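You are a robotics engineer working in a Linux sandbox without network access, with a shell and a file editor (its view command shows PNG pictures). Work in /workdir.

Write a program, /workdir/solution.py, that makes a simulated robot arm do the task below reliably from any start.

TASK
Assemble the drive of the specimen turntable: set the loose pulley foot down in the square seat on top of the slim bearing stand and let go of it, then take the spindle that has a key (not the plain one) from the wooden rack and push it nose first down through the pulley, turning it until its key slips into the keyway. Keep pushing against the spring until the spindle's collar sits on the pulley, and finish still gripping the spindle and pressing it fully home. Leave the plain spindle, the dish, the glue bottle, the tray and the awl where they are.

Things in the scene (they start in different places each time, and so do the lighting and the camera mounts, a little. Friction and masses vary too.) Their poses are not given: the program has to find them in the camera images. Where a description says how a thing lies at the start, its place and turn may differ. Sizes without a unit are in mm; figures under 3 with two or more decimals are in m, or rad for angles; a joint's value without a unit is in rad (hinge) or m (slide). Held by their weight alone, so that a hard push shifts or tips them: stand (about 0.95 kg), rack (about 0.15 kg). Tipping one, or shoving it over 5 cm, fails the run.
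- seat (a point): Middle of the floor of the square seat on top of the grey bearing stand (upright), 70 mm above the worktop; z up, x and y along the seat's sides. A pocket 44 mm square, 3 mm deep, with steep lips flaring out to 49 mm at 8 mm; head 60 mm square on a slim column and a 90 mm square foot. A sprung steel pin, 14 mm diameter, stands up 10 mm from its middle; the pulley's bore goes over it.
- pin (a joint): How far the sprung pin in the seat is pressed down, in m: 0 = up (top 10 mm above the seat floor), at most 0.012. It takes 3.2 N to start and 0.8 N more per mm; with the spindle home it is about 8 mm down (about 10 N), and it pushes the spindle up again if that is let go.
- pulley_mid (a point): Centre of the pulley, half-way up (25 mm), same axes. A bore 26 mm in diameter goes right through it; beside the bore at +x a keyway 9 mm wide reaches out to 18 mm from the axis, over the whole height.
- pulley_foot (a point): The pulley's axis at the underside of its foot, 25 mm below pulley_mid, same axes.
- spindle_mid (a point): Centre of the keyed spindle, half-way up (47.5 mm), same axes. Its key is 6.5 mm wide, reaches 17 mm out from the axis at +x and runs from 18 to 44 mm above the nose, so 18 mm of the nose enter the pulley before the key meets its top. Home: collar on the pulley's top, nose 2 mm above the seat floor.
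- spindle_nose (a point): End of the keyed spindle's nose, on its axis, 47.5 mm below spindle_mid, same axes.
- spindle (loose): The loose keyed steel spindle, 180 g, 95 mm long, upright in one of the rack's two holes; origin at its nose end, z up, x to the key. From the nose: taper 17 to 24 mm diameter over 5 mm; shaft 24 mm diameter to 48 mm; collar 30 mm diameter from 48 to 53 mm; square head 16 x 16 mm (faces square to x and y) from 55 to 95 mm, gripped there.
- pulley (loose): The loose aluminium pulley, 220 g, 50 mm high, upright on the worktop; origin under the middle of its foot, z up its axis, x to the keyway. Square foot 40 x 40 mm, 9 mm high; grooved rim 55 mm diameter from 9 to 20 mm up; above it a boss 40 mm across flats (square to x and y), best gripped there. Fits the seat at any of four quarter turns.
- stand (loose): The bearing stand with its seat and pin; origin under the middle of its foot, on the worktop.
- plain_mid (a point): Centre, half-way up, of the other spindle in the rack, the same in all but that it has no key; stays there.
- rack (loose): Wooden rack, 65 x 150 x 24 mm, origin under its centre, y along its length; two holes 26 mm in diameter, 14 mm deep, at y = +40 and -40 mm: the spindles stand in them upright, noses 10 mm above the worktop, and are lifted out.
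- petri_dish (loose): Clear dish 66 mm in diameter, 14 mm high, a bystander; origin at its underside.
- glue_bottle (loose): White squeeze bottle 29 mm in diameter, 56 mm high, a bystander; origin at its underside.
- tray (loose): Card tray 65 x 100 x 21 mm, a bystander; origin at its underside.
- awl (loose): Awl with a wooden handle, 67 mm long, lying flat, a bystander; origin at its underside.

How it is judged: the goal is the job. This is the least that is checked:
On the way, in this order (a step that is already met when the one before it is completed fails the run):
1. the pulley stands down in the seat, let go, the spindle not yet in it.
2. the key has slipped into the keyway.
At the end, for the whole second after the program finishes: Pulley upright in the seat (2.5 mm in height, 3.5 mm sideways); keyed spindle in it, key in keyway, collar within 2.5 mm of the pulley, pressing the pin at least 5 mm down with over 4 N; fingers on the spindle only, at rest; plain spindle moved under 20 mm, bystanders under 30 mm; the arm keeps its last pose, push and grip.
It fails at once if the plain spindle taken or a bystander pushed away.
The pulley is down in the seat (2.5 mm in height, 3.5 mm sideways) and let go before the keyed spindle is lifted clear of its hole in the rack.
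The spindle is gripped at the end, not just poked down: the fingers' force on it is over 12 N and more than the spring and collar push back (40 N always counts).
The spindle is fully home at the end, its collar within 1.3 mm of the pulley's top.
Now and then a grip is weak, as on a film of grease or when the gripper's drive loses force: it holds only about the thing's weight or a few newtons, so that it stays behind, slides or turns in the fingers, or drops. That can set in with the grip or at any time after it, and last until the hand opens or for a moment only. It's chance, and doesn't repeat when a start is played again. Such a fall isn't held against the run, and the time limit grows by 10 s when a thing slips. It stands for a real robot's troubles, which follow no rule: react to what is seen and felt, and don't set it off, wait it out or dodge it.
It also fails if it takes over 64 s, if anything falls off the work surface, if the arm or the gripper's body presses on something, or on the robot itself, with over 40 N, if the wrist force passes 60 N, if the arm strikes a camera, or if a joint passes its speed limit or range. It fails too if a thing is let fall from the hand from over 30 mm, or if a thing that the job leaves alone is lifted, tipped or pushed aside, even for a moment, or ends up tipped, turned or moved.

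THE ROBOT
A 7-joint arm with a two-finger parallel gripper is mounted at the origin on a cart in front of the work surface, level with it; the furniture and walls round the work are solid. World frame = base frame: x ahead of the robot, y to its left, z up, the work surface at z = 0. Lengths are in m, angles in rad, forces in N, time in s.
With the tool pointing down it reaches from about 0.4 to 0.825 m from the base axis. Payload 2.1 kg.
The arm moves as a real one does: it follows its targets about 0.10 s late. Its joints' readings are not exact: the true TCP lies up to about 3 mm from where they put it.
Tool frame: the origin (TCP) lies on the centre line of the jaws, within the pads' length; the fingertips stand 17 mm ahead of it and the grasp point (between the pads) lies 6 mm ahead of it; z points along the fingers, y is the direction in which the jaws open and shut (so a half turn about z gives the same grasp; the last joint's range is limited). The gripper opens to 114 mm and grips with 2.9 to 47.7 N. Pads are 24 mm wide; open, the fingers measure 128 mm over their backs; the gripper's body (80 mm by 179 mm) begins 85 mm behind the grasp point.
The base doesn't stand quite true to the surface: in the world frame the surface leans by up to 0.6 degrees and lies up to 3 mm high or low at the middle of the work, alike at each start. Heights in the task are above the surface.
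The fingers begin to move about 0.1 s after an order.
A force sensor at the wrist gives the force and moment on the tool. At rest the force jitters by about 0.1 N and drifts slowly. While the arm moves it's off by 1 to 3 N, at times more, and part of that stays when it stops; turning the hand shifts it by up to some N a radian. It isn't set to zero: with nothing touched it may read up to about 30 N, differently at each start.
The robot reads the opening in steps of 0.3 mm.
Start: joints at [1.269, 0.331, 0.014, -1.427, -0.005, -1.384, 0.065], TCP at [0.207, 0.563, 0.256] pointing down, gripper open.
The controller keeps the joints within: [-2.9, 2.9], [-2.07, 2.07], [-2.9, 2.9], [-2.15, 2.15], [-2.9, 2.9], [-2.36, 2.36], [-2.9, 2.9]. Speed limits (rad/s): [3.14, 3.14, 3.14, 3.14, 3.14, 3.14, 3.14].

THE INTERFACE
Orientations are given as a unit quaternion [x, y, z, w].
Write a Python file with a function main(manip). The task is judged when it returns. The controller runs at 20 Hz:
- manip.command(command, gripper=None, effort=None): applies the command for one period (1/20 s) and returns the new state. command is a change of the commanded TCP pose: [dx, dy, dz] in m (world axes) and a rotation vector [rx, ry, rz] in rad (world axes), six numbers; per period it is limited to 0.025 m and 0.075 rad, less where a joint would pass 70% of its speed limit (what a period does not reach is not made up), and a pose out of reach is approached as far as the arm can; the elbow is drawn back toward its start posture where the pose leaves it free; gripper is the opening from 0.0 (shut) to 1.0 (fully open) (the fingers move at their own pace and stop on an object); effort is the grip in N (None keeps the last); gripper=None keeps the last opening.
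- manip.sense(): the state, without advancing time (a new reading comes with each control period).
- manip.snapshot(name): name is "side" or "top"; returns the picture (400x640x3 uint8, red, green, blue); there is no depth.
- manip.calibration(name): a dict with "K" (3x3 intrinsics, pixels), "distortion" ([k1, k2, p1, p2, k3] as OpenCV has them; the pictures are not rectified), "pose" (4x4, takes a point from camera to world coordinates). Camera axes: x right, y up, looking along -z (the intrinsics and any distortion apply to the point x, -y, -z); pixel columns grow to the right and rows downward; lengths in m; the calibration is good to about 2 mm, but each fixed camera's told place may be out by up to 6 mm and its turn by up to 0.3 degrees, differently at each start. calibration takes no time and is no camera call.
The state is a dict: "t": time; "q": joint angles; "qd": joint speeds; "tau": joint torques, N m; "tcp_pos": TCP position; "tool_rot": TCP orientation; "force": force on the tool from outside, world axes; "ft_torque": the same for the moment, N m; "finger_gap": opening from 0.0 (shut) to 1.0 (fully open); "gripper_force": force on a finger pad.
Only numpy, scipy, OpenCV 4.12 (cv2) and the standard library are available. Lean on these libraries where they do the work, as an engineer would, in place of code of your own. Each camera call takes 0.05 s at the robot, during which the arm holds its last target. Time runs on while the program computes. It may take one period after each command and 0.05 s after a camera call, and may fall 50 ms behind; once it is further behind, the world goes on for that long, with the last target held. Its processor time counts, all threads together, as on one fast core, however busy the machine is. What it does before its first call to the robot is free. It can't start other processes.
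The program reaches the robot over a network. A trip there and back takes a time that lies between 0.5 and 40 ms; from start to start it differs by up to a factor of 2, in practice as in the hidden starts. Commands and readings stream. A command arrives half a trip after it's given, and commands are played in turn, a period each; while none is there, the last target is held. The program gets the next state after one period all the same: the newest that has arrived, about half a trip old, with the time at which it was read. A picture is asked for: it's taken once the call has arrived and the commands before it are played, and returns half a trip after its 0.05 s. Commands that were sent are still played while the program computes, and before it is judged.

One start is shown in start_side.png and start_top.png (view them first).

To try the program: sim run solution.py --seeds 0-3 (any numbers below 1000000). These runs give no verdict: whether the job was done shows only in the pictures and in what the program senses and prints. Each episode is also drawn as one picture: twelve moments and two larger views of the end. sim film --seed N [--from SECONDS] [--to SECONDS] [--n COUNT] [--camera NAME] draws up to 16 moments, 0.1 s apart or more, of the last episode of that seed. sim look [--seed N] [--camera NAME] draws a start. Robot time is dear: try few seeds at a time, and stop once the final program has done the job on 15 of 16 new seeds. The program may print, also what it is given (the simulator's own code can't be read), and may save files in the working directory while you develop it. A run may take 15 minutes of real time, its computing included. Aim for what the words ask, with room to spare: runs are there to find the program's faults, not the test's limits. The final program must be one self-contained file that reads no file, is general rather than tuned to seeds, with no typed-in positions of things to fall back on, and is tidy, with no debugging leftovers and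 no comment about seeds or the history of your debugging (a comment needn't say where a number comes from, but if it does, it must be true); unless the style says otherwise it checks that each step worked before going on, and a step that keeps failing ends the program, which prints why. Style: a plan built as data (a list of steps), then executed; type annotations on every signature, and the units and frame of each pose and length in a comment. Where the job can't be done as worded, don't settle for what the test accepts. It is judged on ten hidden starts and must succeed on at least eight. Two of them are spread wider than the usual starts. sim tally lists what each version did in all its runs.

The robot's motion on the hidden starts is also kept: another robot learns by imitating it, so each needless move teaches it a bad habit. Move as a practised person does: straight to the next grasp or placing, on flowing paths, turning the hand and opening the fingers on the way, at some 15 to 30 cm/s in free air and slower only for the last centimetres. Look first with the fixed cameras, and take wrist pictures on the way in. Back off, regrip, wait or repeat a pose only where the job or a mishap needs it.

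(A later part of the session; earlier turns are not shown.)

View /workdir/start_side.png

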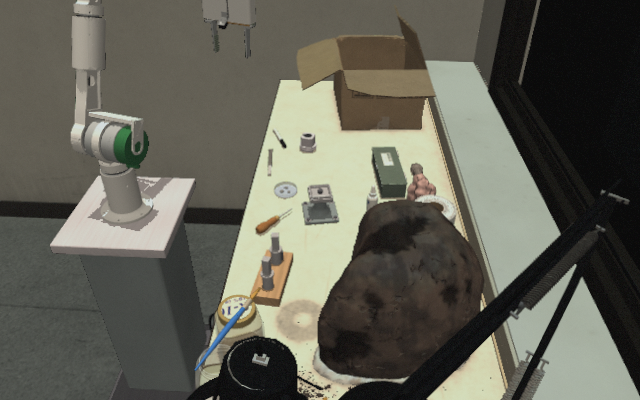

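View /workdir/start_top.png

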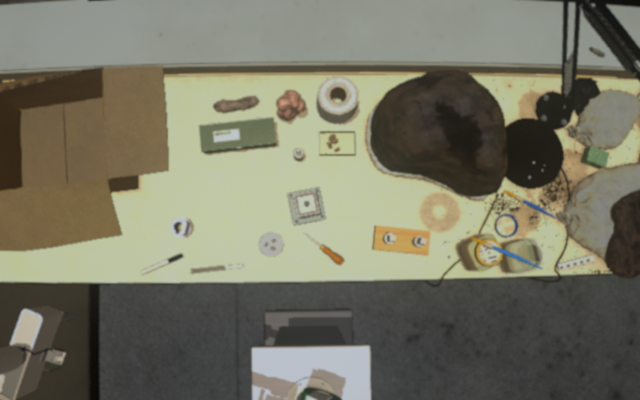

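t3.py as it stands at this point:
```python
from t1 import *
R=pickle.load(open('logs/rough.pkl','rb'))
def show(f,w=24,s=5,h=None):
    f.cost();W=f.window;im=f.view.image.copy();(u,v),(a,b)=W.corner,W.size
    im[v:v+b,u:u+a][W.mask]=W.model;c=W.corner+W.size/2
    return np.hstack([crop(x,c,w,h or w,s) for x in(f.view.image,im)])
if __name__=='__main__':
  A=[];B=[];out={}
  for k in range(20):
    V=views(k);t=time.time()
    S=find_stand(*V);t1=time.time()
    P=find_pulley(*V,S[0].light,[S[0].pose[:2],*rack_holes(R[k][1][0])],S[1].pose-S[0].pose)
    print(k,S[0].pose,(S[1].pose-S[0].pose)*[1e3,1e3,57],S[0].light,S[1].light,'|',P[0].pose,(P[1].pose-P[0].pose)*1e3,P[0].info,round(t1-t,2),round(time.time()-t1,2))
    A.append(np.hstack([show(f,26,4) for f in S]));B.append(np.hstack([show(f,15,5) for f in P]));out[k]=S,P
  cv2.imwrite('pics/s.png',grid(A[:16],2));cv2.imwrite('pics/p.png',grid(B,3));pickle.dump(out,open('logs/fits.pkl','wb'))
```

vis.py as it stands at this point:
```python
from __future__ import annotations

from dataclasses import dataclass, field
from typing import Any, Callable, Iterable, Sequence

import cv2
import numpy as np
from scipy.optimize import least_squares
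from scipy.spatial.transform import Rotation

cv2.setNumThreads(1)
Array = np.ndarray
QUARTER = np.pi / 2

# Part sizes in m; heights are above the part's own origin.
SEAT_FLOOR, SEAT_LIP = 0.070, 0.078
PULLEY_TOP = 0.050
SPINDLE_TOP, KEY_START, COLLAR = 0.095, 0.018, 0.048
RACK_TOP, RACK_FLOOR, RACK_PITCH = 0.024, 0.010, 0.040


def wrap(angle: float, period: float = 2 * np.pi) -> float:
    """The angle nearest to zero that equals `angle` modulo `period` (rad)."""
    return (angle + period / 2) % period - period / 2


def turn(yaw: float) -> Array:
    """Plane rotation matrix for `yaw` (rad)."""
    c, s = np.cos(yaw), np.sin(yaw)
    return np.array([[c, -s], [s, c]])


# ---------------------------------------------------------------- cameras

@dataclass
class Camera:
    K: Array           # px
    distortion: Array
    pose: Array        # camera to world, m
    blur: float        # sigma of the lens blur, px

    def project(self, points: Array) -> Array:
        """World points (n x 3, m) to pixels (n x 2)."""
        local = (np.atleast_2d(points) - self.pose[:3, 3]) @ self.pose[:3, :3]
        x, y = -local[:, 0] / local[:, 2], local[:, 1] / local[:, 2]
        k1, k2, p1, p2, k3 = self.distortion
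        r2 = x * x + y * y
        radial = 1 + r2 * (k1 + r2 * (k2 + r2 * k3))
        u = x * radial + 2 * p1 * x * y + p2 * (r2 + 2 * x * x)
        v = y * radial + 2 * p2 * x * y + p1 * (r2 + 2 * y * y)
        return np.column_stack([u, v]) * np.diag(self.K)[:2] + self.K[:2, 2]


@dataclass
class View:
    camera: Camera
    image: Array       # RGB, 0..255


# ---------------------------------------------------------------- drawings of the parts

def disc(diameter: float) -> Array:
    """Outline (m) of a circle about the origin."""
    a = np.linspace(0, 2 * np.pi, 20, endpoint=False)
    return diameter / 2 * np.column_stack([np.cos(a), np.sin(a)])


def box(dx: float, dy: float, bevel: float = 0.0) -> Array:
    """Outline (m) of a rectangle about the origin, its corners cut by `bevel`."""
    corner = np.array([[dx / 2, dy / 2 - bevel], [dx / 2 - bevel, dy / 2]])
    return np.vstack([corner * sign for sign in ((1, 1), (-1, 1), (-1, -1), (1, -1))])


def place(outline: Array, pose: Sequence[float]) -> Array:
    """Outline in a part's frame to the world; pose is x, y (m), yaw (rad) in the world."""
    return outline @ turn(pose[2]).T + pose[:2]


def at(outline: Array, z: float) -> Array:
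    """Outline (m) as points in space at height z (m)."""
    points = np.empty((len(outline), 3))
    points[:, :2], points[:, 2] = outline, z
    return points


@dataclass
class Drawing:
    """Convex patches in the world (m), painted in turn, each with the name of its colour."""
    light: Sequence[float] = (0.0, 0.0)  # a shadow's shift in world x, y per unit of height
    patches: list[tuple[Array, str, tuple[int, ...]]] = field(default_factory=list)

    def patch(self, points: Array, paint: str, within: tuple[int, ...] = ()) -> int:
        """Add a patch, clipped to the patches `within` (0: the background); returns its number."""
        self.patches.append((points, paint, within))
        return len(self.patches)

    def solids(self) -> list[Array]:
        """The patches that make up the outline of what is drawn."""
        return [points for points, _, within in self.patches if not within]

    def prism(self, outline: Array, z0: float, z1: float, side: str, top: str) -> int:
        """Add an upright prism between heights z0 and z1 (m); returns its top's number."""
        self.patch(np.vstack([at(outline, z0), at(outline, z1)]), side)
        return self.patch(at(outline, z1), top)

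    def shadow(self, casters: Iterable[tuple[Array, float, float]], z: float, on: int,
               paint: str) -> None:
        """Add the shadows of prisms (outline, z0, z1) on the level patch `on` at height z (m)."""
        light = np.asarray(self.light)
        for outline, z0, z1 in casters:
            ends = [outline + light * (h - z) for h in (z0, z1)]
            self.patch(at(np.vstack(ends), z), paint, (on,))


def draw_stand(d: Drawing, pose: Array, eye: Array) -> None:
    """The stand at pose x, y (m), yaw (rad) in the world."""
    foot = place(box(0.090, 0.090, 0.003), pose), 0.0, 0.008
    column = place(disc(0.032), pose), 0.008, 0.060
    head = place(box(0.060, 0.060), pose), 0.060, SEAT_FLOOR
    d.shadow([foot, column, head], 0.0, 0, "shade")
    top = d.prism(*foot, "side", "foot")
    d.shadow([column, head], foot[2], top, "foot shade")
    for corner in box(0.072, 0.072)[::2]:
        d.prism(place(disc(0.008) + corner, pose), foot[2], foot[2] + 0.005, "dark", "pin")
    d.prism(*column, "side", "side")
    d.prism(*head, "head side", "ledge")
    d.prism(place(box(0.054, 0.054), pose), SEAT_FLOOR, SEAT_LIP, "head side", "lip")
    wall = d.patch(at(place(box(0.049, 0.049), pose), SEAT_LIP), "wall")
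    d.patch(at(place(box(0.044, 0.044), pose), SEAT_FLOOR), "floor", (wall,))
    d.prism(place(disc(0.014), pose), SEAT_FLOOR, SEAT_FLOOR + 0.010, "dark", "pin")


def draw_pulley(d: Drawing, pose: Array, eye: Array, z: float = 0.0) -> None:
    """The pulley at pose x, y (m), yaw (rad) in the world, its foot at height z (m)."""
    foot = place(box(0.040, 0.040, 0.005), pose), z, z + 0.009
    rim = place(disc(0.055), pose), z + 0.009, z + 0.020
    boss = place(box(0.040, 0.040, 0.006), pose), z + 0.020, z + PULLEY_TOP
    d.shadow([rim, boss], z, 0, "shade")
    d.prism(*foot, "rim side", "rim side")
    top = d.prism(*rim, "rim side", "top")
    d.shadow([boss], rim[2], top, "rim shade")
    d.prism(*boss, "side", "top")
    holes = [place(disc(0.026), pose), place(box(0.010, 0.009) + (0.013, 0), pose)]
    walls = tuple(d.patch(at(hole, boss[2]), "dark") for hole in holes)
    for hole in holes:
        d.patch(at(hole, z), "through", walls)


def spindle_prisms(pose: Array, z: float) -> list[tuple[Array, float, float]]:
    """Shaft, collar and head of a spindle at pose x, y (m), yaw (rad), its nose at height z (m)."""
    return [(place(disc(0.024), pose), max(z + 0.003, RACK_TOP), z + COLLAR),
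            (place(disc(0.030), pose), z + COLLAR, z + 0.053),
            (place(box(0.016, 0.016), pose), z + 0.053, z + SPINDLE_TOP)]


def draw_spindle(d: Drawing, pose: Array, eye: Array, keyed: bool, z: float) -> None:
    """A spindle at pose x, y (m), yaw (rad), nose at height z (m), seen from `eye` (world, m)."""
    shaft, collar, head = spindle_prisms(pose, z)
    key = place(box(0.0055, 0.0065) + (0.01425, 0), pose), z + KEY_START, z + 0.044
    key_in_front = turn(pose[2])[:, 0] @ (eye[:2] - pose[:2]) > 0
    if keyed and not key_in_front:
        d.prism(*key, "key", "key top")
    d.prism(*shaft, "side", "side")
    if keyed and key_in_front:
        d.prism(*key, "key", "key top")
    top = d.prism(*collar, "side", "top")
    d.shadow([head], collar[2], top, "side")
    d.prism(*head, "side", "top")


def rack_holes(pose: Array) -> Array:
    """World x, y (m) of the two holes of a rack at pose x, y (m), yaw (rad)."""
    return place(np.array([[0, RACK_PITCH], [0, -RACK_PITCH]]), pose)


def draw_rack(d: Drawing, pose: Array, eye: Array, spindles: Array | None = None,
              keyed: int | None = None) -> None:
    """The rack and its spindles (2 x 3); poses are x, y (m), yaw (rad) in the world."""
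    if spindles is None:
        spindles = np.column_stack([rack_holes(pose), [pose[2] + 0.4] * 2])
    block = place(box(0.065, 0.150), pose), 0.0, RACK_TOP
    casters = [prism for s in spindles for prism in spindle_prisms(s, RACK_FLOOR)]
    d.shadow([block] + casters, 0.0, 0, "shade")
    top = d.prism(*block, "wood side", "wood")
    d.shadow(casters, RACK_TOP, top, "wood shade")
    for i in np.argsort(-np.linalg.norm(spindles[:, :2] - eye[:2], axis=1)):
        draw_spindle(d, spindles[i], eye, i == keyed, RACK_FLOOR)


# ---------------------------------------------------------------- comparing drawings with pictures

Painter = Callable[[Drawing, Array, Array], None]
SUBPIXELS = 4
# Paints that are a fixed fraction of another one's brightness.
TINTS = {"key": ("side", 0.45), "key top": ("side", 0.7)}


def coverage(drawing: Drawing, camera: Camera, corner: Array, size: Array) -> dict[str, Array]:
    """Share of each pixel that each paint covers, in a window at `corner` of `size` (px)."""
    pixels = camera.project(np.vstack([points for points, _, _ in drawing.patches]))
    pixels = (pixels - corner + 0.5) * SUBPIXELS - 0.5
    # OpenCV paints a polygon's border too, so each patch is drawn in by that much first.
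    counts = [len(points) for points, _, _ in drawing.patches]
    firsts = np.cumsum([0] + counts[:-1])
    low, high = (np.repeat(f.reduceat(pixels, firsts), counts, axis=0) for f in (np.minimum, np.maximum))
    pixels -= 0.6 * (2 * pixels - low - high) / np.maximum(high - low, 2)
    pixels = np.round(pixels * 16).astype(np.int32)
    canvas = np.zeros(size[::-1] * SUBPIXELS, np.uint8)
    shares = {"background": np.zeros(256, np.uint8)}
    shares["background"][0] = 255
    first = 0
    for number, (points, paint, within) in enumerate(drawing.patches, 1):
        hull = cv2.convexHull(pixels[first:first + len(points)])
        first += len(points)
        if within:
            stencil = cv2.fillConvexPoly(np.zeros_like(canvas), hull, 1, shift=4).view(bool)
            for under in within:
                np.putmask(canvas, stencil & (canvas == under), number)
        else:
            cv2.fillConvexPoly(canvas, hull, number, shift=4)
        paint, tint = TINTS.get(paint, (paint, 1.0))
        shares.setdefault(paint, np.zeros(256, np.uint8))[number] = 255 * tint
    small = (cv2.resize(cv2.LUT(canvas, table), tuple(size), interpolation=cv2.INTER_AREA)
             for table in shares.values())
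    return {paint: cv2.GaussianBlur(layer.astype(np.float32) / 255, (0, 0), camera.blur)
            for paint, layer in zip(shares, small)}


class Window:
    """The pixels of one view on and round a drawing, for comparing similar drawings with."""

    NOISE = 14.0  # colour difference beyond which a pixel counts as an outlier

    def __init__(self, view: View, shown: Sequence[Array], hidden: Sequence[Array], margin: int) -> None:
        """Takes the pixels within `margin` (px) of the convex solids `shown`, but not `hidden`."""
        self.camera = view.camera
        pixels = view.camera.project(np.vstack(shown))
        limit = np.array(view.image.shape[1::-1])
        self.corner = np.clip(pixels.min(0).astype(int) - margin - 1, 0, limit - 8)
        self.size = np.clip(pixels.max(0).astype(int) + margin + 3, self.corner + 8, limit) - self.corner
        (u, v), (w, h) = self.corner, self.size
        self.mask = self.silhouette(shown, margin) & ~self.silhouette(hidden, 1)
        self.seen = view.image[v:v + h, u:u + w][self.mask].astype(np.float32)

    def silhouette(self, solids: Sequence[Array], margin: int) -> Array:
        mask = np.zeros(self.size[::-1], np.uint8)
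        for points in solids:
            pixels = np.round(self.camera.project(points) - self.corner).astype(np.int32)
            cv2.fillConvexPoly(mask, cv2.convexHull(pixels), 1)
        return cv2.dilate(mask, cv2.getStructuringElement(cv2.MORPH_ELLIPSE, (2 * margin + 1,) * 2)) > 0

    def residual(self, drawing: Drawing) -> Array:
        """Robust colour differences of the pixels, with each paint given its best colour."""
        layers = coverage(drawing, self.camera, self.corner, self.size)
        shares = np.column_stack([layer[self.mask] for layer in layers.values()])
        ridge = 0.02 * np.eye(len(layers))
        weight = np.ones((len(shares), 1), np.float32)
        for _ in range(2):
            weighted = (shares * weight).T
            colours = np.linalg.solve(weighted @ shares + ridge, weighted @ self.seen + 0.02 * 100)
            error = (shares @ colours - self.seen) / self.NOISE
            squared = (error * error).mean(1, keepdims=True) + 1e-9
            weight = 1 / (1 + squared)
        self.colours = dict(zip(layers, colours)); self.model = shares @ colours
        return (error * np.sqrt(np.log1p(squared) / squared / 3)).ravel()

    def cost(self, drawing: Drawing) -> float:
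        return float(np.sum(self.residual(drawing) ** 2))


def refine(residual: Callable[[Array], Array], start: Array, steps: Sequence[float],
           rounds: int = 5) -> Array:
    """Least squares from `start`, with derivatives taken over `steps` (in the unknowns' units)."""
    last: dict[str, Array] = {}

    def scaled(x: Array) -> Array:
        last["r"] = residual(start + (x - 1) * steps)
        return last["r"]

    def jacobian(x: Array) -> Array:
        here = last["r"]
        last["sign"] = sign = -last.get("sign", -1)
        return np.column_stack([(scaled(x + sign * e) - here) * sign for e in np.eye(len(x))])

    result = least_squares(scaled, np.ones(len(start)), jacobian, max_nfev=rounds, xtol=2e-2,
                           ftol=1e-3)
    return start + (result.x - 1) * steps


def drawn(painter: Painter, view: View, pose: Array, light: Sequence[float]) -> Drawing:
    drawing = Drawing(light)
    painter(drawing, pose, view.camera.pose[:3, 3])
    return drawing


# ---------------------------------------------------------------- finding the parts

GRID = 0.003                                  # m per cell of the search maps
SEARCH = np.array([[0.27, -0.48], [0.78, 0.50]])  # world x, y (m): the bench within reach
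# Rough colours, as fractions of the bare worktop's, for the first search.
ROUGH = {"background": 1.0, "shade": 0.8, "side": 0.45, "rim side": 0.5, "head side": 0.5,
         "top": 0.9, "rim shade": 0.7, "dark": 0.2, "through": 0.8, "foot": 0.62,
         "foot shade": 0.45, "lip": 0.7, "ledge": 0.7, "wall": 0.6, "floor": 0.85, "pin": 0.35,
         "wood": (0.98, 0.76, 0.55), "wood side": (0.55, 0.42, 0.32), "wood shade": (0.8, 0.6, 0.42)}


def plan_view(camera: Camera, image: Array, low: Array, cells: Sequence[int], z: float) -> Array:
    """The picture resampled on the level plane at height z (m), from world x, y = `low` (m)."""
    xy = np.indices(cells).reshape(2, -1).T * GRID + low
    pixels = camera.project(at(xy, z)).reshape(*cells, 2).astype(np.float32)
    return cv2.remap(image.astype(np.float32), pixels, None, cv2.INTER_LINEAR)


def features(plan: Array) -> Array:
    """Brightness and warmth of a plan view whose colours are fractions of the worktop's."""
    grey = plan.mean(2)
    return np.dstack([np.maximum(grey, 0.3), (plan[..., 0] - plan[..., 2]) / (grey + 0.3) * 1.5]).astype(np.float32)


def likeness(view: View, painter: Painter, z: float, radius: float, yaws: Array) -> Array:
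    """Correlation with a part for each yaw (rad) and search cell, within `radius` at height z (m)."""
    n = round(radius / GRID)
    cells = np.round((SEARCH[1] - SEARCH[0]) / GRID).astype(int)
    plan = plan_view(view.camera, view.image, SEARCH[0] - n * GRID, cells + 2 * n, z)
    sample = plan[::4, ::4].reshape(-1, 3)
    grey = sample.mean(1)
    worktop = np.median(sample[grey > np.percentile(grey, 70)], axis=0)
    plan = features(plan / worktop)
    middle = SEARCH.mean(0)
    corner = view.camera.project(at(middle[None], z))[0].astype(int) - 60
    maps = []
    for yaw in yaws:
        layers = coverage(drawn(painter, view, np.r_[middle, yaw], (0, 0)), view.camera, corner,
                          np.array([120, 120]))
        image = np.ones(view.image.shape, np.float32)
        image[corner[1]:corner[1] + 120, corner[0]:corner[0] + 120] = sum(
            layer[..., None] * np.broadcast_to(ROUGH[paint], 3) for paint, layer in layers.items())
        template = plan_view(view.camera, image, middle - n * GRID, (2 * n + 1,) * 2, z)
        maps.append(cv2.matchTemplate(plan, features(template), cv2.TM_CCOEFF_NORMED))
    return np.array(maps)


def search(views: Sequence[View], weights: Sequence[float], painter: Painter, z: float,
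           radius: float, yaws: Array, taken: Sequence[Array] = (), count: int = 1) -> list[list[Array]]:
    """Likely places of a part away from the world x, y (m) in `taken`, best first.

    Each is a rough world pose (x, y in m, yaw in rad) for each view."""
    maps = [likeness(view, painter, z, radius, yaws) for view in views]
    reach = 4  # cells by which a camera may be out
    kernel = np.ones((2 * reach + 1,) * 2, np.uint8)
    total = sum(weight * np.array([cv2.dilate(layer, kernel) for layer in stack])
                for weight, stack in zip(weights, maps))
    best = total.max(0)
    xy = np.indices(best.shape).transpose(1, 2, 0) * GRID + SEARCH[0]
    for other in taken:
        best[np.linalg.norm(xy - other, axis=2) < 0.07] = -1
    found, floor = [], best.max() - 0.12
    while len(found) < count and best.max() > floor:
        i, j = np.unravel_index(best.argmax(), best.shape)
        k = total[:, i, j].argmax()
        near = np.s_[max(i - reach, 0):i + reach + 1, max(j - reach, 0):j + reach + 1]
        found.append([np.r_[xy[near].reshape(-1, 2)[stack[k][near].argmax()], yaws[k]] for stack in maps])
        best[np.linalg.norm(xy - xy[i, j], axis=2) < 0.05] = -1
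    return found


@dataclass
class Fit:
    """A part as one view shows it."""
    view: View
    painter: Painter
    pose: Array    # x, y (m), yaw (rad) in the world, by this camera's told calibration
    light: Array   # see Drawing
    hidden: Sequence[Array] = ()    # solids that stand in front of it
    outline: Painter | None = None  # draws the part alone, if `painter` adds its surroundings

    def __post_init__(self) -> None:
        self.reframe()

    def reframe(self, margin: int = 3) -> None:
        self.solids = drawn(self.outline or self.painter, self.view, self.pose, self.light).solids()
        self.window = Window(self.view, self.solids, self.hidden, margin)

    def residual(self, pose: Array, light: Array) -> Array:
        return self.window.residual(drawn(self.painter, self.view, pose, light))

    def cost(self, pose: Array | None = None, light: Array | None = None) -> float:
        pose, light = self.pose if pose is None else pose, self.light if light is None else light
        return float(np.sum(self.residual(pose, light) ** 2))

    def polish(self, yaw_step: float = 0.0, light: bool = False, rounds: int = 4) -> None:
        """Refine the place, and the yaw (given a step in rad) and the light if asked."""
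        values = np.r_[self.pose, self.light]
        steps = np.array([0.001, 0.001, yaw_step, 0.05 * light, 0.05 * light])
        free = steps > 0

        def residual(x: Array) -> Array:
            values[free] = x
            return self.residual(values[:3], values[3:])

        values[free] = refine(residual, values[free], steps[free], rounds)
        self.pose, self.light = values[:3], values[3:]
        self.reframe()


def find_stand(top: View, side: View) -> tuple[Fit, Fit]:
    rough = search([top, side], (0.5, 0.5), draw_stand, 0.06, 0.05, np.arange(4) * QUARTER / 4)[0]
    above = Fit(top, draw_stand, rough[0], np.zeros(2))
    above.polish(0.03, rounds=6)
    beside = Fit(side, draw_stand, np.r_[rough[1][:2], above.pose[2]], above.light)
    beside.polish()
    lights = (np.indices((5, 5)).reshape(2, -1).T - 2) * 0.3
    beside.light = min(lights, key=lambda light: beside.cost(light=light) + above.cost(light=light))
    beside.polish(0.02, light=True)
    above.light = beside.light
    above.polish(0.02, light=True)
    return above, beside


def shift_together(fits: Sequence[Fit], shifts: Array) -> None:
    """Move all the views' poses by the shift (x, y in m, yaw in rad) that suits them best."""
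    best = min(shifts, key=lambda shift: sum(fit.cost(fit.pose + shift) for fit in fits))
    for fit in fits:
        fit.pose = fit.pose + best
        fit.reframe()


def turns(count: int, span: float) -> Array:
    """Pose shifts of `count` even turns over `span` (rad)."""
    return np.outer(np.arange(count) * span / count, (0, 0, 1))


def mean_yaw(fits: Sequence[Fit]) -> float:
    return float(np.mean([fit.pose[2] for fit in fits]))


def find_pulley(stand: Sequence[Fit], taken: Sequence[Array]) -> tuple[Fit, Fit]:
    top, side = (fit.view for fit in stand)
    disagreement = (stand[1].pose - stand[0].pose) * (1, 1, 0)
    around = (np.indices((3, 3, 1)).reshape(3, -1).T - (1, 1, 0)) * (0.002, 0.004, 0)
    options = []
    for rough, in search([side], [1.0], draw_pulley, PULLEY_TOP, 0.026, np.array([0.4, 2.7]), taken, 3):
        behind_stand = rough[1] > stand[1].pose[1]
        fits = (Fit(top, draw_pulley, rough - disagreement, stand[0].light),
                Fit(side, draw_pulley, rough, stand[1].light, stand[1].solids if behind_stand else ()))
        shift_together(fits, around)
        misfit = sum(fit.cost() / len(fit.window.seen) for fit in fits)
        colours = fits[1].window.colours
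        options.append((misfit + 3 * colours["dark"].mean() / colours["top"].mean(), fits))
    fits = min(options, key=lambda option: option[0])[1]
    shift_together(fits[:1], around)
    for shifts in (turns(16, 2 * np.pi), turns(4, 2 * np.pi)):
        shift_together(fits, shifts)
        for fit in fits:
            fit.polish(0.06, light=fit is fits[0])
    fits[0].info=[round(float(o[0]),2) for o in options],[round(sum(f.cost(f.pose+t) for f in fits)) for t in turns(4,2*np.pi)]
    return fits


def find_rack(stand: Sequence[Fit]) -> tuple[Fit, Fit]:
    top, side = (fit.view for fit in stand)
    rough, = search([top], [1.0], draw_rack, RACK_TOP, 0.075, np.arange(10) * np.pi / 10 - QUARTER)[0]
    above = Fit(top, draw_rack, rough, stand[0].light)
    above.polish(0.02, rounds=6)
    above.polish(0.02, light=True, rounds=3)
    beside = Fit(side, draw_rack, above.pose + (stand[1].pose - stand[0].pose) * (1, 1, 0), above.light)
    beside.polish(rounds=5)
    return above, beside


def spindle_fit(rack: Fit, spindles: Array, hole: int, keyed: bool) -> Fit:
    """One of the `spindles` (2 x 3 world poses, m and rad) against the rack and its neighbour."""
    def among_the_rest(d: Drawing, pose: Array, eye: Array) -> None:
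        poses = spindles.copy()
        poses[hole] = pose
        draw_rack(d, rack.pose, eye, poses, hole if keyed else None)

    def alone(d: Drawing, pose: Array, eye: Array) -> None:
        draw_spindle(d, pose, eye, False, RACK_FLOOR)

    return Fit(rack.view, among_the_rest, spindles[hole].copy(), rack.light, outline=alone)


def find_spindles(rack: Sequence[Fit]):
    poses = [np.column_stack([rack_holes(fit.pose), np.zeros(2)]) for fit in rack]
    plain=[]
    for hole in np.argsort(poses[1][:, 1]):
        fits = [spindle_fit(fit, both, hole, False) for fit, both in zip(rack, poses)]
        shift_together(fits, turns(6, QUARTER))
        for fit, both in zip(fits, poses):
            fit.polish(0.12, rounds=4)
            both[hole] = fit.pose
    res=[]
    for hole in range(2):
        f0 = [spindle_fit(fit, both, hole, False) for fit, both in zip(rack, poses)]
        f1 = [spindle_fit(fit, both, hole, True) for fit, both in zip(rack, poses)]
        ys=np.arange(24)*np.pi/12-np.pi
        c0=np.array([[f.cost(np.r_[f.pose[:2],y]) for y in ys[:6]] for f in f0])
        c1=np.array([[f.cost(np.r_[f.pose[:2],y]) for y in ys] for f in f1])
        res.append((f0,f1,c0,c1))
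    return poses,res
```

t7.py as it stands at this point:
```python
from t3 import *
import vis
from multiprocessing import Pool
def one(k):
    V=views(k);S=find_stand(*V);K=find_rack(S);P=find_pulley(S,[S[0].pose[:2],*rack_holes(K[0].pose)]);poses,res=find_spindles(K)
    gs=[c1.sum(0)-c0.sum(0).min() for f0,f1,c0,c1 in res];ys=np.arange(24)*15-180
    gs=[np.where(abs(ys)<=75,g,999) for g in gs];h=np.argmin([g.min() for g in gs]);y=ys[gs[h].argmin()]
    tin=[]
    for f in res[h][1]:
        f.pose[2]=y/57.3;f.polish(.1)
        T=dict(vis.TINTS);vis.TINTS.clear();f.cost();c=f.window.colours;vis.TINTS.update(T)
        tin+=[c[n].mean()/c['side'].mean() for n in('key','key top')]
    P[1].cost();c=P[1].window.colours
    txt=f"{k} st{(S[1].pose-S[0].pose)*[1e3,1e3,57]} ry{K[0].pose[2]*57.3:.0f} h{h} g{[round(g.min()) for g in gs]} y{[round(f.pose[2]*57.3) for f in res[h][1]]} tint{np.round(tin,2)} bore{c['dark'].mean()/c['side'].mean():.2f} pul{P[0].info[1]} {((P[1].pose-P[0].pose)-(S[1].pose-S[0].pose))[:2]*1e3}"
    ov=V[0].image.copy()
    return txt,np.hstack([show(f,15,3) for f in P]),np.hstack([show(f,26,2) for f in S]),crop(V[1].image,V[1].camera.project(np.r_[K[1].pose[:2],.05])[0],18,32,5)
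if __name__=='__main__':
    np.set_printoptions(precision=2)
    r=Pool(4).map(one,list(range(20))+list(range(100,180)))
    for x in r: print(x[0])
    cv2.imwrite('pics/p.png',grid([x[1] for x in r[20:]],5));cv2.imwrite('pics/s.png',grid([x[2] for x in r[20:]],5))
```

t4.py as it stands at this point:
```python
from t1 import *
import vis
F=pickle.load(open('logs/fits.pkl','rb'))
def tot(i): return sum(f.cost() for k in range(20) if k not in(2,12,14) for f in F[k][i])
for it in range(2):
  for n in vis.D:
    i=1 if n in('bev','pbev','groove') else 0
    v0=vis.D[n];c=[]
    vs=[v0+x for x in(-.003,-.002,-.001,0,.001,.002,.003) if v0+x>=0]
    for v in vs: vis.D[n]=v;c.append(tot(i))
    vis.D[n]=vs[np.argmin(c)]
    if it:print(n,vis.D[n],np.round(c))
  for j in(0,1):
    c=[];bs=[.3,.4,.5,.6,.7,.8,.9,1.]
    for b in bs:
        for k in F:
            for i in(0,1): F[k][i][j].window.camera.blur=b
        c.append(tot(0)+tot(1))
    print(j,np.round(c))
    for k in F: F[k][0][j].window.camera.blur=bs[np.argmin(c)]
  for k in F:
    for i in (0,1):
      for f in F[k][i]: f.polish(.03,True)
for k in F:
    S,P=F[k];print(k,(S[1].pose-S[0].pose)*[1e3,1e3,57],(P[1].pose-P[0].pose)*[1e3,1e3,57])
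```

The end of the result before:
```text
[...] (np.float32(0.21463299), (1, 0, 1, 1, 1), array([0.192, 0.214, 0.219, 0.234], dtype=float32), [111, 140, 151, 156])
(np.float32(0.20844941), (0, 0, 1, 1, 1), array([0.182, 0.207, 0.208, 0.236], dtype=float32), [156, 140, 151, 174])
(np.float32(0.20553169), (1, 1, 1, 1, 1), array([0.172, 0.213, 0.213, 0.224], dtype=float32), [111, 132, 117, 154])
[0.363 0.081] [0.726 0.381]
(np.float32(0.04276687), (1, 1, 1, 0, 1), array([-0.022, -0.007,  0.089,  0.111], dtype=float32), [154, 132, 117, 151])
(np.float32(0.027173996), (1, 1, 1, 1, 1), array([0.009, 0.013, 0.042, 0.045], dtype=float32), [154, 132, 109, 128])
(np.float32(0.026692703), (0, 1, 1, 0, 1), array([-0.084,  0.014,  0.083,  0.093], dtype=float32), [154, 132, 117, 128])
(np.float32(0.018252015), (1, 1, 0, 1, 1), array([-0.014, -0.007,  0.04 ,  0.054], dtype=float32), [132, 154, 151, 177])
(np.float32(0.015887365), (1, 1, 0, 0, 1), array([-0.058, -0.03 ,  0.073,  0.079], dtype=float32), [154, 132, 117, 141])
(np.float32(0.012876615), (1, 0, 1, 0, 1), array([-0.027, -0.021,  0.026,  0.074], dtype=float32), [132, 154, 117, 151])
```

```bash
cd /workdir; python - <<'E'
s=open('vis.py').read()
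a=s.index('def search(');b=s.index('@dataclass\nclass Fit')
s=s[:a]+'''def search(painter: Painter, cues: Sequence[tuple[View, float, float, Sequence[float]]],
           taken: Sequence[Array] = (), count: int = 1) -> list[list[Array]]:
    """Likely places of a part, best first, away from the world x, y (m) in `taken`.

    A cue is a view with the height (m), radius (m) and yaws (rad) to correlate at. A place is a
    rough world pose (x, y in m, yaw in rad) from each cue."""
    maps = [likeness(view, painter, z, radius, yaws) for view, z, radius, yaws in cues]
    reach = 3  # cells by which a camera may be out
    kernel = np.ones((2 * reach + 1,) * 2, np.uint8)
    best = np.mean([cv2.dilate(stack.max(0), kernel) for stack in maps], axis=0)
    xy = np.indices(best.shape).transpose(1, 2, 0) * GRID + SEARCH[0]
    for other in taken:
        best[np.linalg.norm(xy - other, axis=2) < 0.06] = -1
    found, floor = [], best.max() - 0.12
    while len(found) < count and best.max() > floor:
        i, j = np.unravel_index(best.argmax(), best.shape)
        near = np.s_[max(i - reach, 0):i + reach + 1, max(j - reach, 0):j + reach + 1]
        poses = []
        for stack, (*_, yaws) in zip(maps, cues):
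            scores = stack[:, near[0], near[1]]
            k, *cell = np.unravel_index(scores.argmax(), scores.shape)
            poses.append(np.r_[xy[near][tuple(cell)], yaws[k]])
        found.append(poses)
        best[np.linalg.norm(xy - xy[i, j], axis=2) < 0.05] = -1
    return found


'''+s[b:]
a=s.index('def find_stand(');b=s.index('def shift_together')
s=s[:a]+'''def find_stand(top: View, side: View) -> tuple[Fit, Fit]:
    yaws = np.arange(4) * QUARTER / 4
    pin_above, pin_beside, head, _ = search(draw_stand, [
        (top, SEAT_LIP, 0.018, [0.0]), (side, 0.075, 0.018, [0.0]),
        (top, SEAT_LIP, 0.030, yaws), (side, 0.060, 0.050, [0.0])])[0]
    above = Fit(top, draw_stand, np.r_[pin_above[:2], head[2]], np.zeros(2))
    above.polish(0.03)
    beside = Fit(side, draw_stand, np.r_[pin_beside[:2], above.pose[2]], above.light)
    above.reframe(7)
    beside.reframe(7)
    around = np.indices((3, 3)).reshape(2, -1).T - 1
    for step in (0.9, 0.4, 0.2):
        above.light = beside.light = min(
            above.light + around * step, key=lambda l: above.cost(light=l) + beside.cost(light=l))
    for fit in (above, beside):
        fit.reframe()
        fit.polish(0.02, light=True)
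    return above, beside


'''+s[b:]
a=s.index('    for rough, in search([side]');b=s.index("    fits = min(options")
s=s[:a]+'''    yaws = [0.4, 2.7]
    cues = [(side, PULLEY_TOP, 0.018, [0.3]), (side, PULLEY_TOP, 0.026, yaws),
            (side, 0.035, 0.040, [0.3]), (top, PULLEY_TOP, 0.020, yaws)]
    for rough, *_ in search(draw_pulley, cues, taken, 4):
        behind_stand = rough[1] > stand[1].pose[1]
        fits = (Fit(top, draw_pulley, rough - disagreement, stand[0].light),
                Fit(side, draw_pulley, rough, stand[1].light, stand[1].solids if behind_stand else ()))
        shift_together(fits, around)
        for fit in fits:
            fit.cost()
        options.append((sum(fit.window.ratio("dark", "top") for fit in fits), fits))
'''+s[b:]
s=s.replace('''    def cost(self, drawing: Drawing) -> float:
        return float(np.sum(self.residual(drawing) ** 2))
''','''    def ratio(self, paint: str, other: str) -> float:
        """Brightness of one paint over another's in the last comparison."""
        return float(self.colours[paint].mean() / max(self.colours[other].mean(), 1.0))
''')
s=s.replace("rough, = search([top], [1.0], draw_rack, RACK_TOP, 0.075, np.arange(10) * np.pi / 10 - QUARTER)[0]","rough, = search(draw_rack, [(top, RACK_TOP, 0.075, np.arange(10) * np.pi / 10 - QUARTER)])[0]")
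s=s.replace("beside.polish(rounds=5)","beside.polish(light=True)")
# tints
s=s.replace('''# Paints that are a fixed fraction of another one's brightness.
TINTS = {"key": ("side", 0.45), "key top": ("side", 0.7)}
''','')
s=s.replace('''    patches: list[''','''    tints: dict[str, tuple[str, float]] = field(default_factory=dict)  # paint: other paint, fraction
    patches: list[''').replace("TINTS.get","drawing.tints.get")
s=s.replace('"key", "key top")','"key", "key top")')
s=s.replace("keyed: bool) -> Fit:","keyed: bool, tint: float) -> Fit:").replace("""        poses[hole] = pose
""","""        poses[hole] = pose
        d.tints = {"key": ("side", tint), "key top": ("side", 0.9)}
""")
s=s[:s.index("def find_spindles")]+'''def find_spindles(rack: Sequence[Fit], tint):
    poses = [np.column_stack([rack_holes(fit.pose), np.zeros(2)]) for fit in rack]
    tints=(0.65,tint)
    for hole in np.argsort(poses[1][:, 1]):
        fits = [spindle_fit(fit, both, hole, False, 1) for fit, both in zip(rack, poses)]
        shift_together(fits, turns(6, QUARTER))
        for fit, both in zip(fits, poses):
            fit.polish(0.12, rounds=4)
            both[hole] = fit.pose
    res=[]
    for hole in range(2):
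        f0 = [spindle_fit(fit, both, hole, False,1) for fit, both in zip(rack, poses)]
        f1 = [spindle_fit(fit, both, hole, True,t) for fit, both,t in zip(rack, poses,tints)]
        ys=np.arange(36)*np.pi/18-np.pi
        c0=np.array([[f.cost(np.r_[f.pose[:2],y]) for y in ys[:9]] for f in f0])
        c1=np.array([[f.cost(np.r_[f.pose[:2],y]) for y in ys] for f in f1])
        res.append((f0,f1,c0,c1))
    return poses,res
'''
open('vis.py','w').write(s)
E
cat > t7.py <<'E'
from t3 import *
import vis
from multiprocessing import Pool
def one(k):
    V=views(k);S=find_stand(*V);K=find_rack(S);P=find_pulley(S,[S[0].pose[:2],*rack_holes(K[0].pose)]);P[1].cost()
    poses,res=find_spindles(K,np.clip(P[1].window.ratio('dark','side')+.07,.45,.8))
    gs=[c1.sum(0)-c0.sum(0).min() for f0,f1,c0,c1 in res];ys=np.arange(36)*10-180
    gs=[np.where(abs(ys)<=70,g,999) for g in gs];h=np.argmin([g.min() for g in gs]);y=ys[gs[h].argmin()]
    for f in res[h][1]: f.pose[2]=y/57.3;f.polish(.1)
    m=gs[1-h].min()-gs[h].min();pm=min(P[0].info[1][1:])-P[0].info[1][0]
    dd=((P[1].pose-P[0].pose)-(S[1].pose-S[0].pose))[:2]*1e3;dk=((K[1].pose-K[0].pose)-(S[1].pose-S[0].pose))[:2]*1e3
    txt=f"{k} st{(S[1].pose-S[0].pose)*[1e3,1e3,57]} ry{K[0].pose[2]*57.3:.0f} h{h} g{[round(g.min()) for g in gs]} y{[round(f.pose[2]*57.3) for f in res[h][1]]} alt{ys[gs[1-h].argmin()]} pul{P[0].info} {dd} {dk}"
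    bad=m<45 or pm<45 or np.abs(dd).max()>5.5 or len(P[0].info[0])>1 or abs(S[1].pose[2]-S[0].pose[2])>.035 or np.abs(dk).max()>7
    im=np.hstack([crop(f.view.image,f.view.camera.project(np.r_[f.pose[:2],.05])[0],w,32,5) for f,w in zip(K,(32,16))]).copy();cv2.putText(im,f'{k} h{h} {y} m{m:.0f}',(5,25),0,.8,(255,0,0),2)
    return txt,bad,m,im,np.hstack([show(f,15,3) for f in P])
if __name__=='__main__':
    np.set_printoptions(precision=1)
    r=Pool(4).map(one,list(range(20))+list(range(100,180)))
    for x in r:
        if x[1]: print(x[0])
    cv2.imwrite('pics/p.png',grid([x[4] for x in r if x[1]],4));cv2.imwrite('pics/s.png',grid([x[3] for x in sorted(r,key=lambda x:x[2])[:16]],4))
E
OMP_NUM_THREADS=1 python t7.py
```

View /workdir/pics/s.png

View /workdir/pics/p.png

```text
3 st[ 3.1 -1.5 -0. ] ry1 h0 g[-18, 17] y[41, 44] alt70 pul([0.59], [224, 329, 319, 273]) [ 1.5 -1. ] [-0.5  3.5]
15 st[-1.1 -0.6  0.6] ry10 h0 g[-16, 11] y[41, 42] alt60 pul([0.8], [280, 371, 395, 430]) [ 1.  -0.6] [-0.  -1.6]
18 st[-5.3  7.6 -0.1] ry7 h0 g[-48, 57] y[-40, -40] alt-70 pul([0.76], [422, 501, 509, 499]) [-1.5  5.5] [ 0.2 -5.1]
103 st[-1.6  2.8 -1.8] ry7 h1 g[0, -57] y[-28, -30] alt-70 pul([0.55], [322, 366, 395, 371]) [-0.   2.5] [-0. -1.]
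111 st[-4.3 -1.  -1.4] ry6 h1 g[-2, -35] y[50, 51] alt-60 pul([1.09], [669, 696, 718, 718]) [-1.5 -0.3] [2.8 0.2]
117 st[-0.6  3.  -0.7] ry-5 h0 g[-21, -11] y[-40, -38] alt30 pul([0.93, 1.28, 1.91], [157, 240, 254, 263]) [0.5 1.6] [-0.6 -2.5]
125 st[-3.1  1.7 -0.2] ry7 h0 g[5, 40] y[-32, -40] alt-60 pul([0.65], [230, 311, 326, 363]) [-0.3  1.6] [ 0.8 -1.4]
130 st[-1.3  0.6 -0.2] ry8 h1 g[-2, -27] y[0, 2] alt-60 pul([0.86], [427, 532, 536, 522]) [ 0.5 -0.2] [ 0.6 -2.2]
132 st[-2.1  3.9  7.9] ry13 h0 g[-15, 5] y[-10, -11] alt-50 pul([1.56, 1.47, 1.74, 1.82], [1079, 1120, 1108, 1122]) [ 5.4 -6.1] [ 1.5 -1.5]
133 st[-3.2  0.4 -0.3] ry6 h1 g[1, -31] y[9, 10] alt-50 pul([0.94], [258, 342, 343, 346]) [-1.2  2.2] [-0.5 -1.1]
140 st[-4.1  5.8  0.9] ry6 h0 g[13, 21] y[-26, -19] alt60 pul([0.8], [322, 443, 410, 403]) [-1.   0.8] [-0.9 -2.8]
146 st[-0.2 -3.1 -1.2] ry-5 h0 g[-67, 65] y[-20, -14] alt-70 pul([1.02], [282, 381, 392, 388]) [-0.1  6.9] [-0.8 -0.5]
151 st[-5.9  5.2 -1.5] ry14 h0 g[-7, -1] y[20, 23] alt60 pul([0.88, 1.79], [244, 323, 319, 359]) [2.4 0.6] [ 1.3 -1.2]
153 st[-3.   4.7 -1.4] ry-7 h1 g[27, -12] y[22, 22] alt20 pul([0.89], [258, 323, 346, 355]) [-0.2 -0.1] [-0.5 -1.5]
154 st[-5.4  4.4 -0.6] ry14 h0 g[-12, 54] y[50, 46] alt10 pul([0.71, 1.47, 1.26, 1.45], [850, 990, 966, 965]) [1. 1.] [ 2.4 -2.7]
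161 st[-1.8  2.9 -4.4] ry5 h0 g[-58, 64] y[0, 0] alt-70 pul([0.86], [373, 484, 452, 478]) [-0.7  0.7] [ 0.6 -2.1]
165 st[-2.2  3.6 -0.7] ry14 h1 g[-3, -46] y[58, 48] alt70 pul([0.95], [497, 573, 540, 550]) [-3.4 -5.5] [ 0.2 -2.7]
166 st[-1.   6.8 -0.5] ry13 h0 g[-8, 26] y[-29, -20] alt-60 pul([0.58], [538, 669, 651, 618]) [-1. -1.] [ 0.  -2.5]
168 st[-1.5  2.6  0.2] ry9 h1 g[-31, -73] y[-30, -28] alt-40 pul([0.92], [425, 501, 508, 506]) [-0.9  4.2] [ 0.6 -2.7]
171 st[-2.9 -0.9  0.6] ry8 h1 g[2, -44] y[49, 50] alt-60 pul([0.87], [182, 307, 292, 270]) [0.1 6.8] [ 1.  -1.8]
173 st[-2.   2.7  0.2] ry11 h0 g[-8, 32] y[30, 30] alt70 pul([0.8], [157, 291, 265, 284]) [-0.5  1.8] [ 0.1 -2.3]
179 st[-2.5  5.7  0.2] ry-14 h0 g[-42, -19] y[0, -3] alt30 pul([0.79], [320, 387, 419, 409]) [-0.7 -0.6] [ 0.7 -1.7]
```

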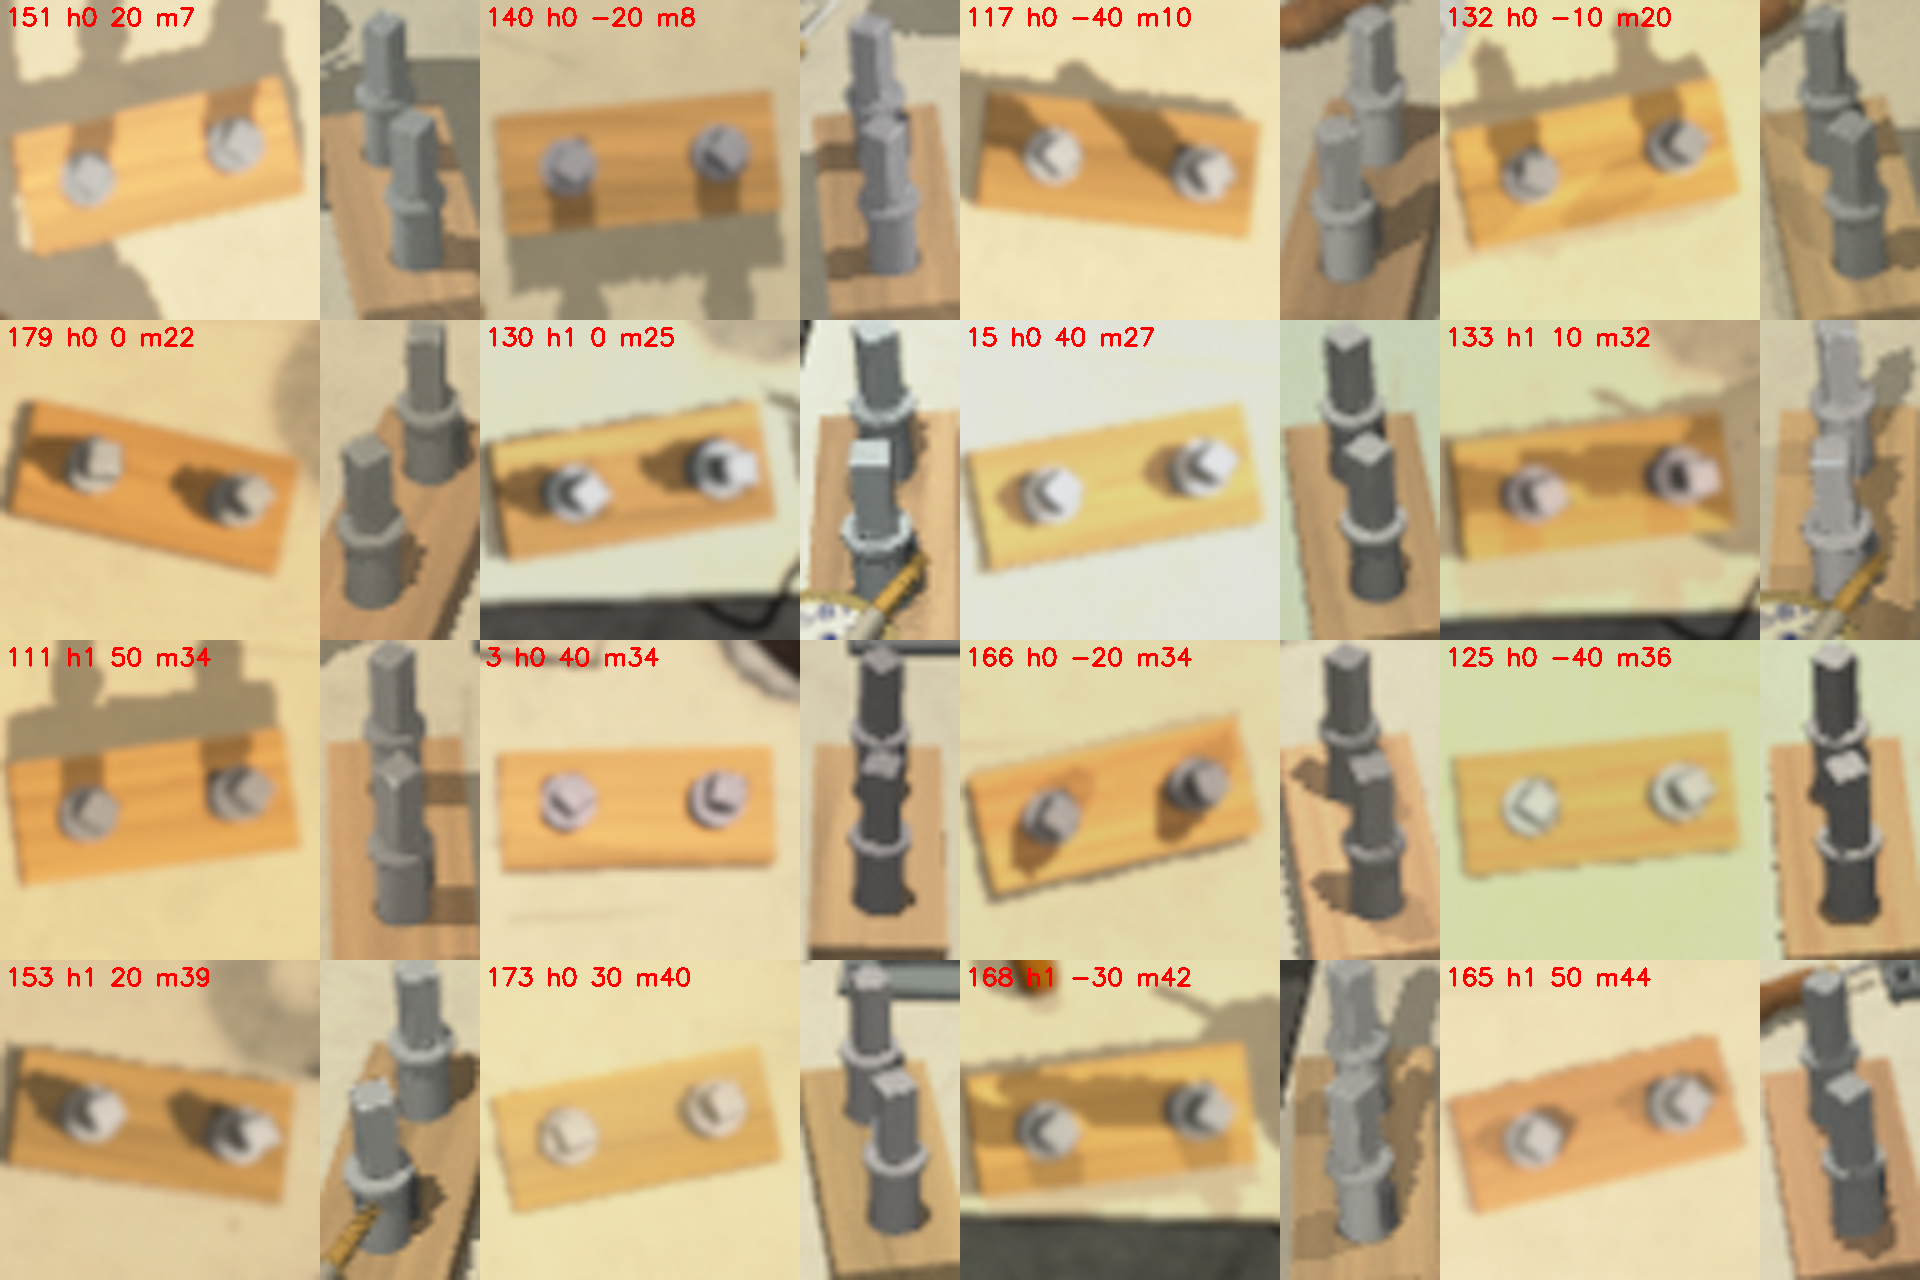

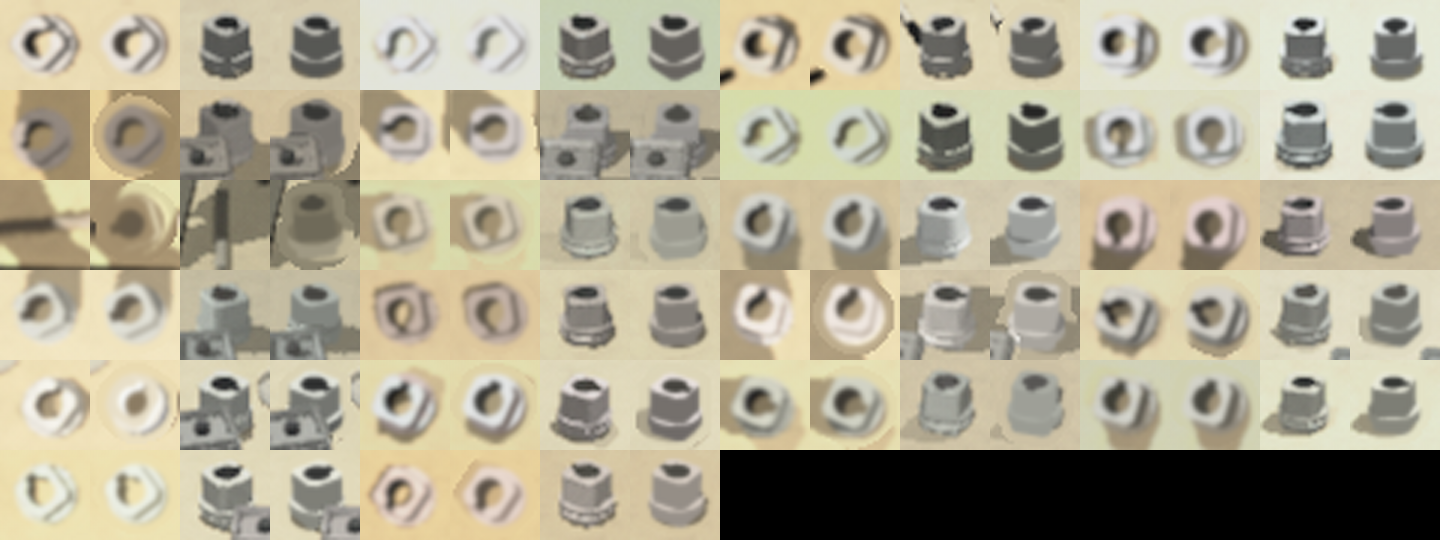

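```bash
cd /workdir; python - <<'E'
s=open('vis.py').read()
s=s.replace("error = (shares @ colours - self.seen) / self.NOISE","error = (shares @ colours - self.seen) @ self.WEIGHING")
s=s.replace("    NOISE = 14.0  # colour difference beyond which a pixel counts as an outlier","    import os\n    CH=float(os.environ.get('CH',1));NO=float(os.environ.get('NO',14))\n    WEIGHING = (CH * np.eye(3) - (CH-1) / 3) / NO")
s=s.replace("floor = [], best.max() - 0.12","floor = [], best.max() - 0.2").replace("cues, taken, 4)","cues, taken, 6)")
s=s.replace("    shift_together(fits[:1], around)\n","    shift_together(fits, turns(8, 2*np.pi))\n    shift_together(fits, around/2)\n").replace("for shifts in (turns(16, 2 * np.pi), turns(4, 2 * np.pi)):","for shifts in (turns(12, 2 * np.pi), turns(4, 2 * np.pi)):")
open('vis.py','w').write(s)
s=open('t7.py').read()
s=s.replace("    for f in res[h][1]: f.pose[2]=y/57.3;f.polish(.1)\n","""    g2=[]
    for j in(0,1):
        for f in res[j][1]: f.pose[2]=ys[gs[j].argmin()]/57.3;f.polish(0)
        for f in res[j][0]: f.pose[2]=res[j][2].sum(0).argmin()*10/57.3;f.polish(0)
        g2.append(sum(f.window.residual(drawn(f.painter,f.view,f.pose,f.light)).__pow__(2).sum()-e.cost() for f,e in zip(res[j][1],res[j][0])))
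    m2=g2[1-h]-g2[h]
""").replace("for f in P])\n","for f in P]),m2,k,h,pm\n").replace("    for x in r:\n","    print('m',[(x[6],int(x[7]),round(x[2]),round(x[5])) for x in sorted(r,key=lambda x:x[2])[:12]],np.median([x[2] for x in r]),np.median([x[5] for x in r]),min(x[5] for x in r));print('pm',[(x[6],x[8]) for x in sorted(r,key=lambda x:x[8])[:6]])\n    for x in r:\n")
open('t7.py','w').write(s)
E
export OMP_NUM_THREADS=1; for c in "1 14" "2.5 14" "4 20" "2.5 24"; do set -- $c; CH=$1 NO=$2 python t7.py >o.txt; head -2 o.txt; grep -E '^(132|165)' o.txt; done
```

```text
m [(151, 0, 7, 18), (140, 0, 8, 0), (117, 0, 10, -9), (179, 0, 23, 18), (132, 0, 23, 27), (130, 1, 25, 17), (15, 0, 27, 38), (133, 1, 31, 27), (166, 0, 33, 31), (111, 1, 34, 41), (3, 0, 34, 72), (125, 0, 37, 35)] 85.08263293306597 86.7481645405311 -8.752928406723811
pm [(111, 25), (132, 34), (113, 46), (103, 48), (3, 50), (14, 50)]
132 st[-2.1  3.9  7.9] ry13 h0 g[-15, 8] y[-10, -10] alt-50 pul([1.56, 1.47, 1.74, 1.82, 1.51, 1.74], [1063, 1107, 1097, 1107]) [  5.6 -11.2] [ 1.5 -1.5]
165 st[-2.2  3.6 -0.7] ry14 h1 g[-3, -46] y[50, 50] alt70 pul([0.95, 1.81], [466, 584, 559, 547]) [0.  1.4] [ 0.2 -2.7]
m [(151, 1, 7, 20), (130, 1, 18, 17), (133, 1, 22, 12), (117, 1, 23, 21), (132, 0, 30, 33), (140, 0, 32, 33), (15, 0, 32, 45), (103, 1, 41, 40), (166, 0, 41, 38), (3, 0, 45, 52), (170, 1, 45, 47), (125, 0, 50, 44)] 101.51229777636664 104.35672030818772 11.999048324537995
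pm [(132, 23), (111, 28), (14, 45), (6, 51), (103, 51), (160, 53)]
132 st[-2.1  4.   7.2] ry14 h0 g[-17, 13] y[-10, -10] alt-50 pul([1.56, 1.47, 1.74, 1.82, 1.51, 1.77], [1100, 1144, 1123, 1146]) [ 3.6 -9.9] [ 1.3 -2. ]
165 st[-2.   3.5 -0.8] ry14 h1 g[1, -51] y[50, 50] alt70 pul([0.96, 1.79], [497, 615, 589, 589]) [-0.2  1.1] [ 0.2 -2.4]
m [(151, 1, 7, 1), (133, 1, 15, 14), (103, 1, 21, 43), (3, 0, 24, 47), (130, 1, 24, 15), (132, 0, 27, 31), (166, 0, 28, 23), (15, 0, 31, 41), (170, 1, 31, 38), (125, 0, 33, 38), (117, 1, 34, 36), (165, 1, 38, 22)] 90.12876009884212 95.40847637857121 0.6702310696973228
pm [(132, 24), (111, 26), (14, 29), (160, 42), (6, 43), (177, 43)]
132 st[-1.3  5.2  4.1] ry14 h0 g[-18, 9] y[-10, -10] alt-50 pul([1.55, 1.44, 1.76, 1.81, 1.58, 1.8], [841, 877, 865, 879]) [  4.8 -10.6] [ 0.6 -3. ]
165 st[-2.1  3.9  0.3] ry14 h1 g[-1, -39] y[50, 50] alt70 pul([0.91, 1.82], [355, 447, 429, 430]) [-0.1  0.7] [ 0.4 -2.4]
m [(151, 0, 2, 17), (117, 1, 14, 12), (132, 0, 15, 17), (130, 1, 16, 14), (133, 1, 18, 12), (15, 0, 18, 19), (166, 0, 20, 20), (140, 0, 23, 24), (125, 0, 25, 26), (170, 1, 25, 26), (3, 0, 28, 33), (103, 1, 31, 27)] 65.6661971070275 62.76427074970819 12.290464127737842
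pm [(132, 17), (111, 18), (14, 27), (177, 33), (160, 35), (3, 36)]
132 st[-1.1  4.7  5.8] ry14 h0 g[-12, 3] y[-10, -10] alt-50 pul([1.53, 1.49, 1.75, 1.81, 1.49, 1.8], [579, 604, 596, 605]) [ 5.5 -9.5] [ 0.3 -2.7]
165 st[-2.   3.2 -0.8] ry14 h1 g[1, -42] y[50, 50] alt-40 pul([0.98, 1.84], [104, 181, 166, 166]) [-0.6  1.4] [ 0.1 -1.3]
```

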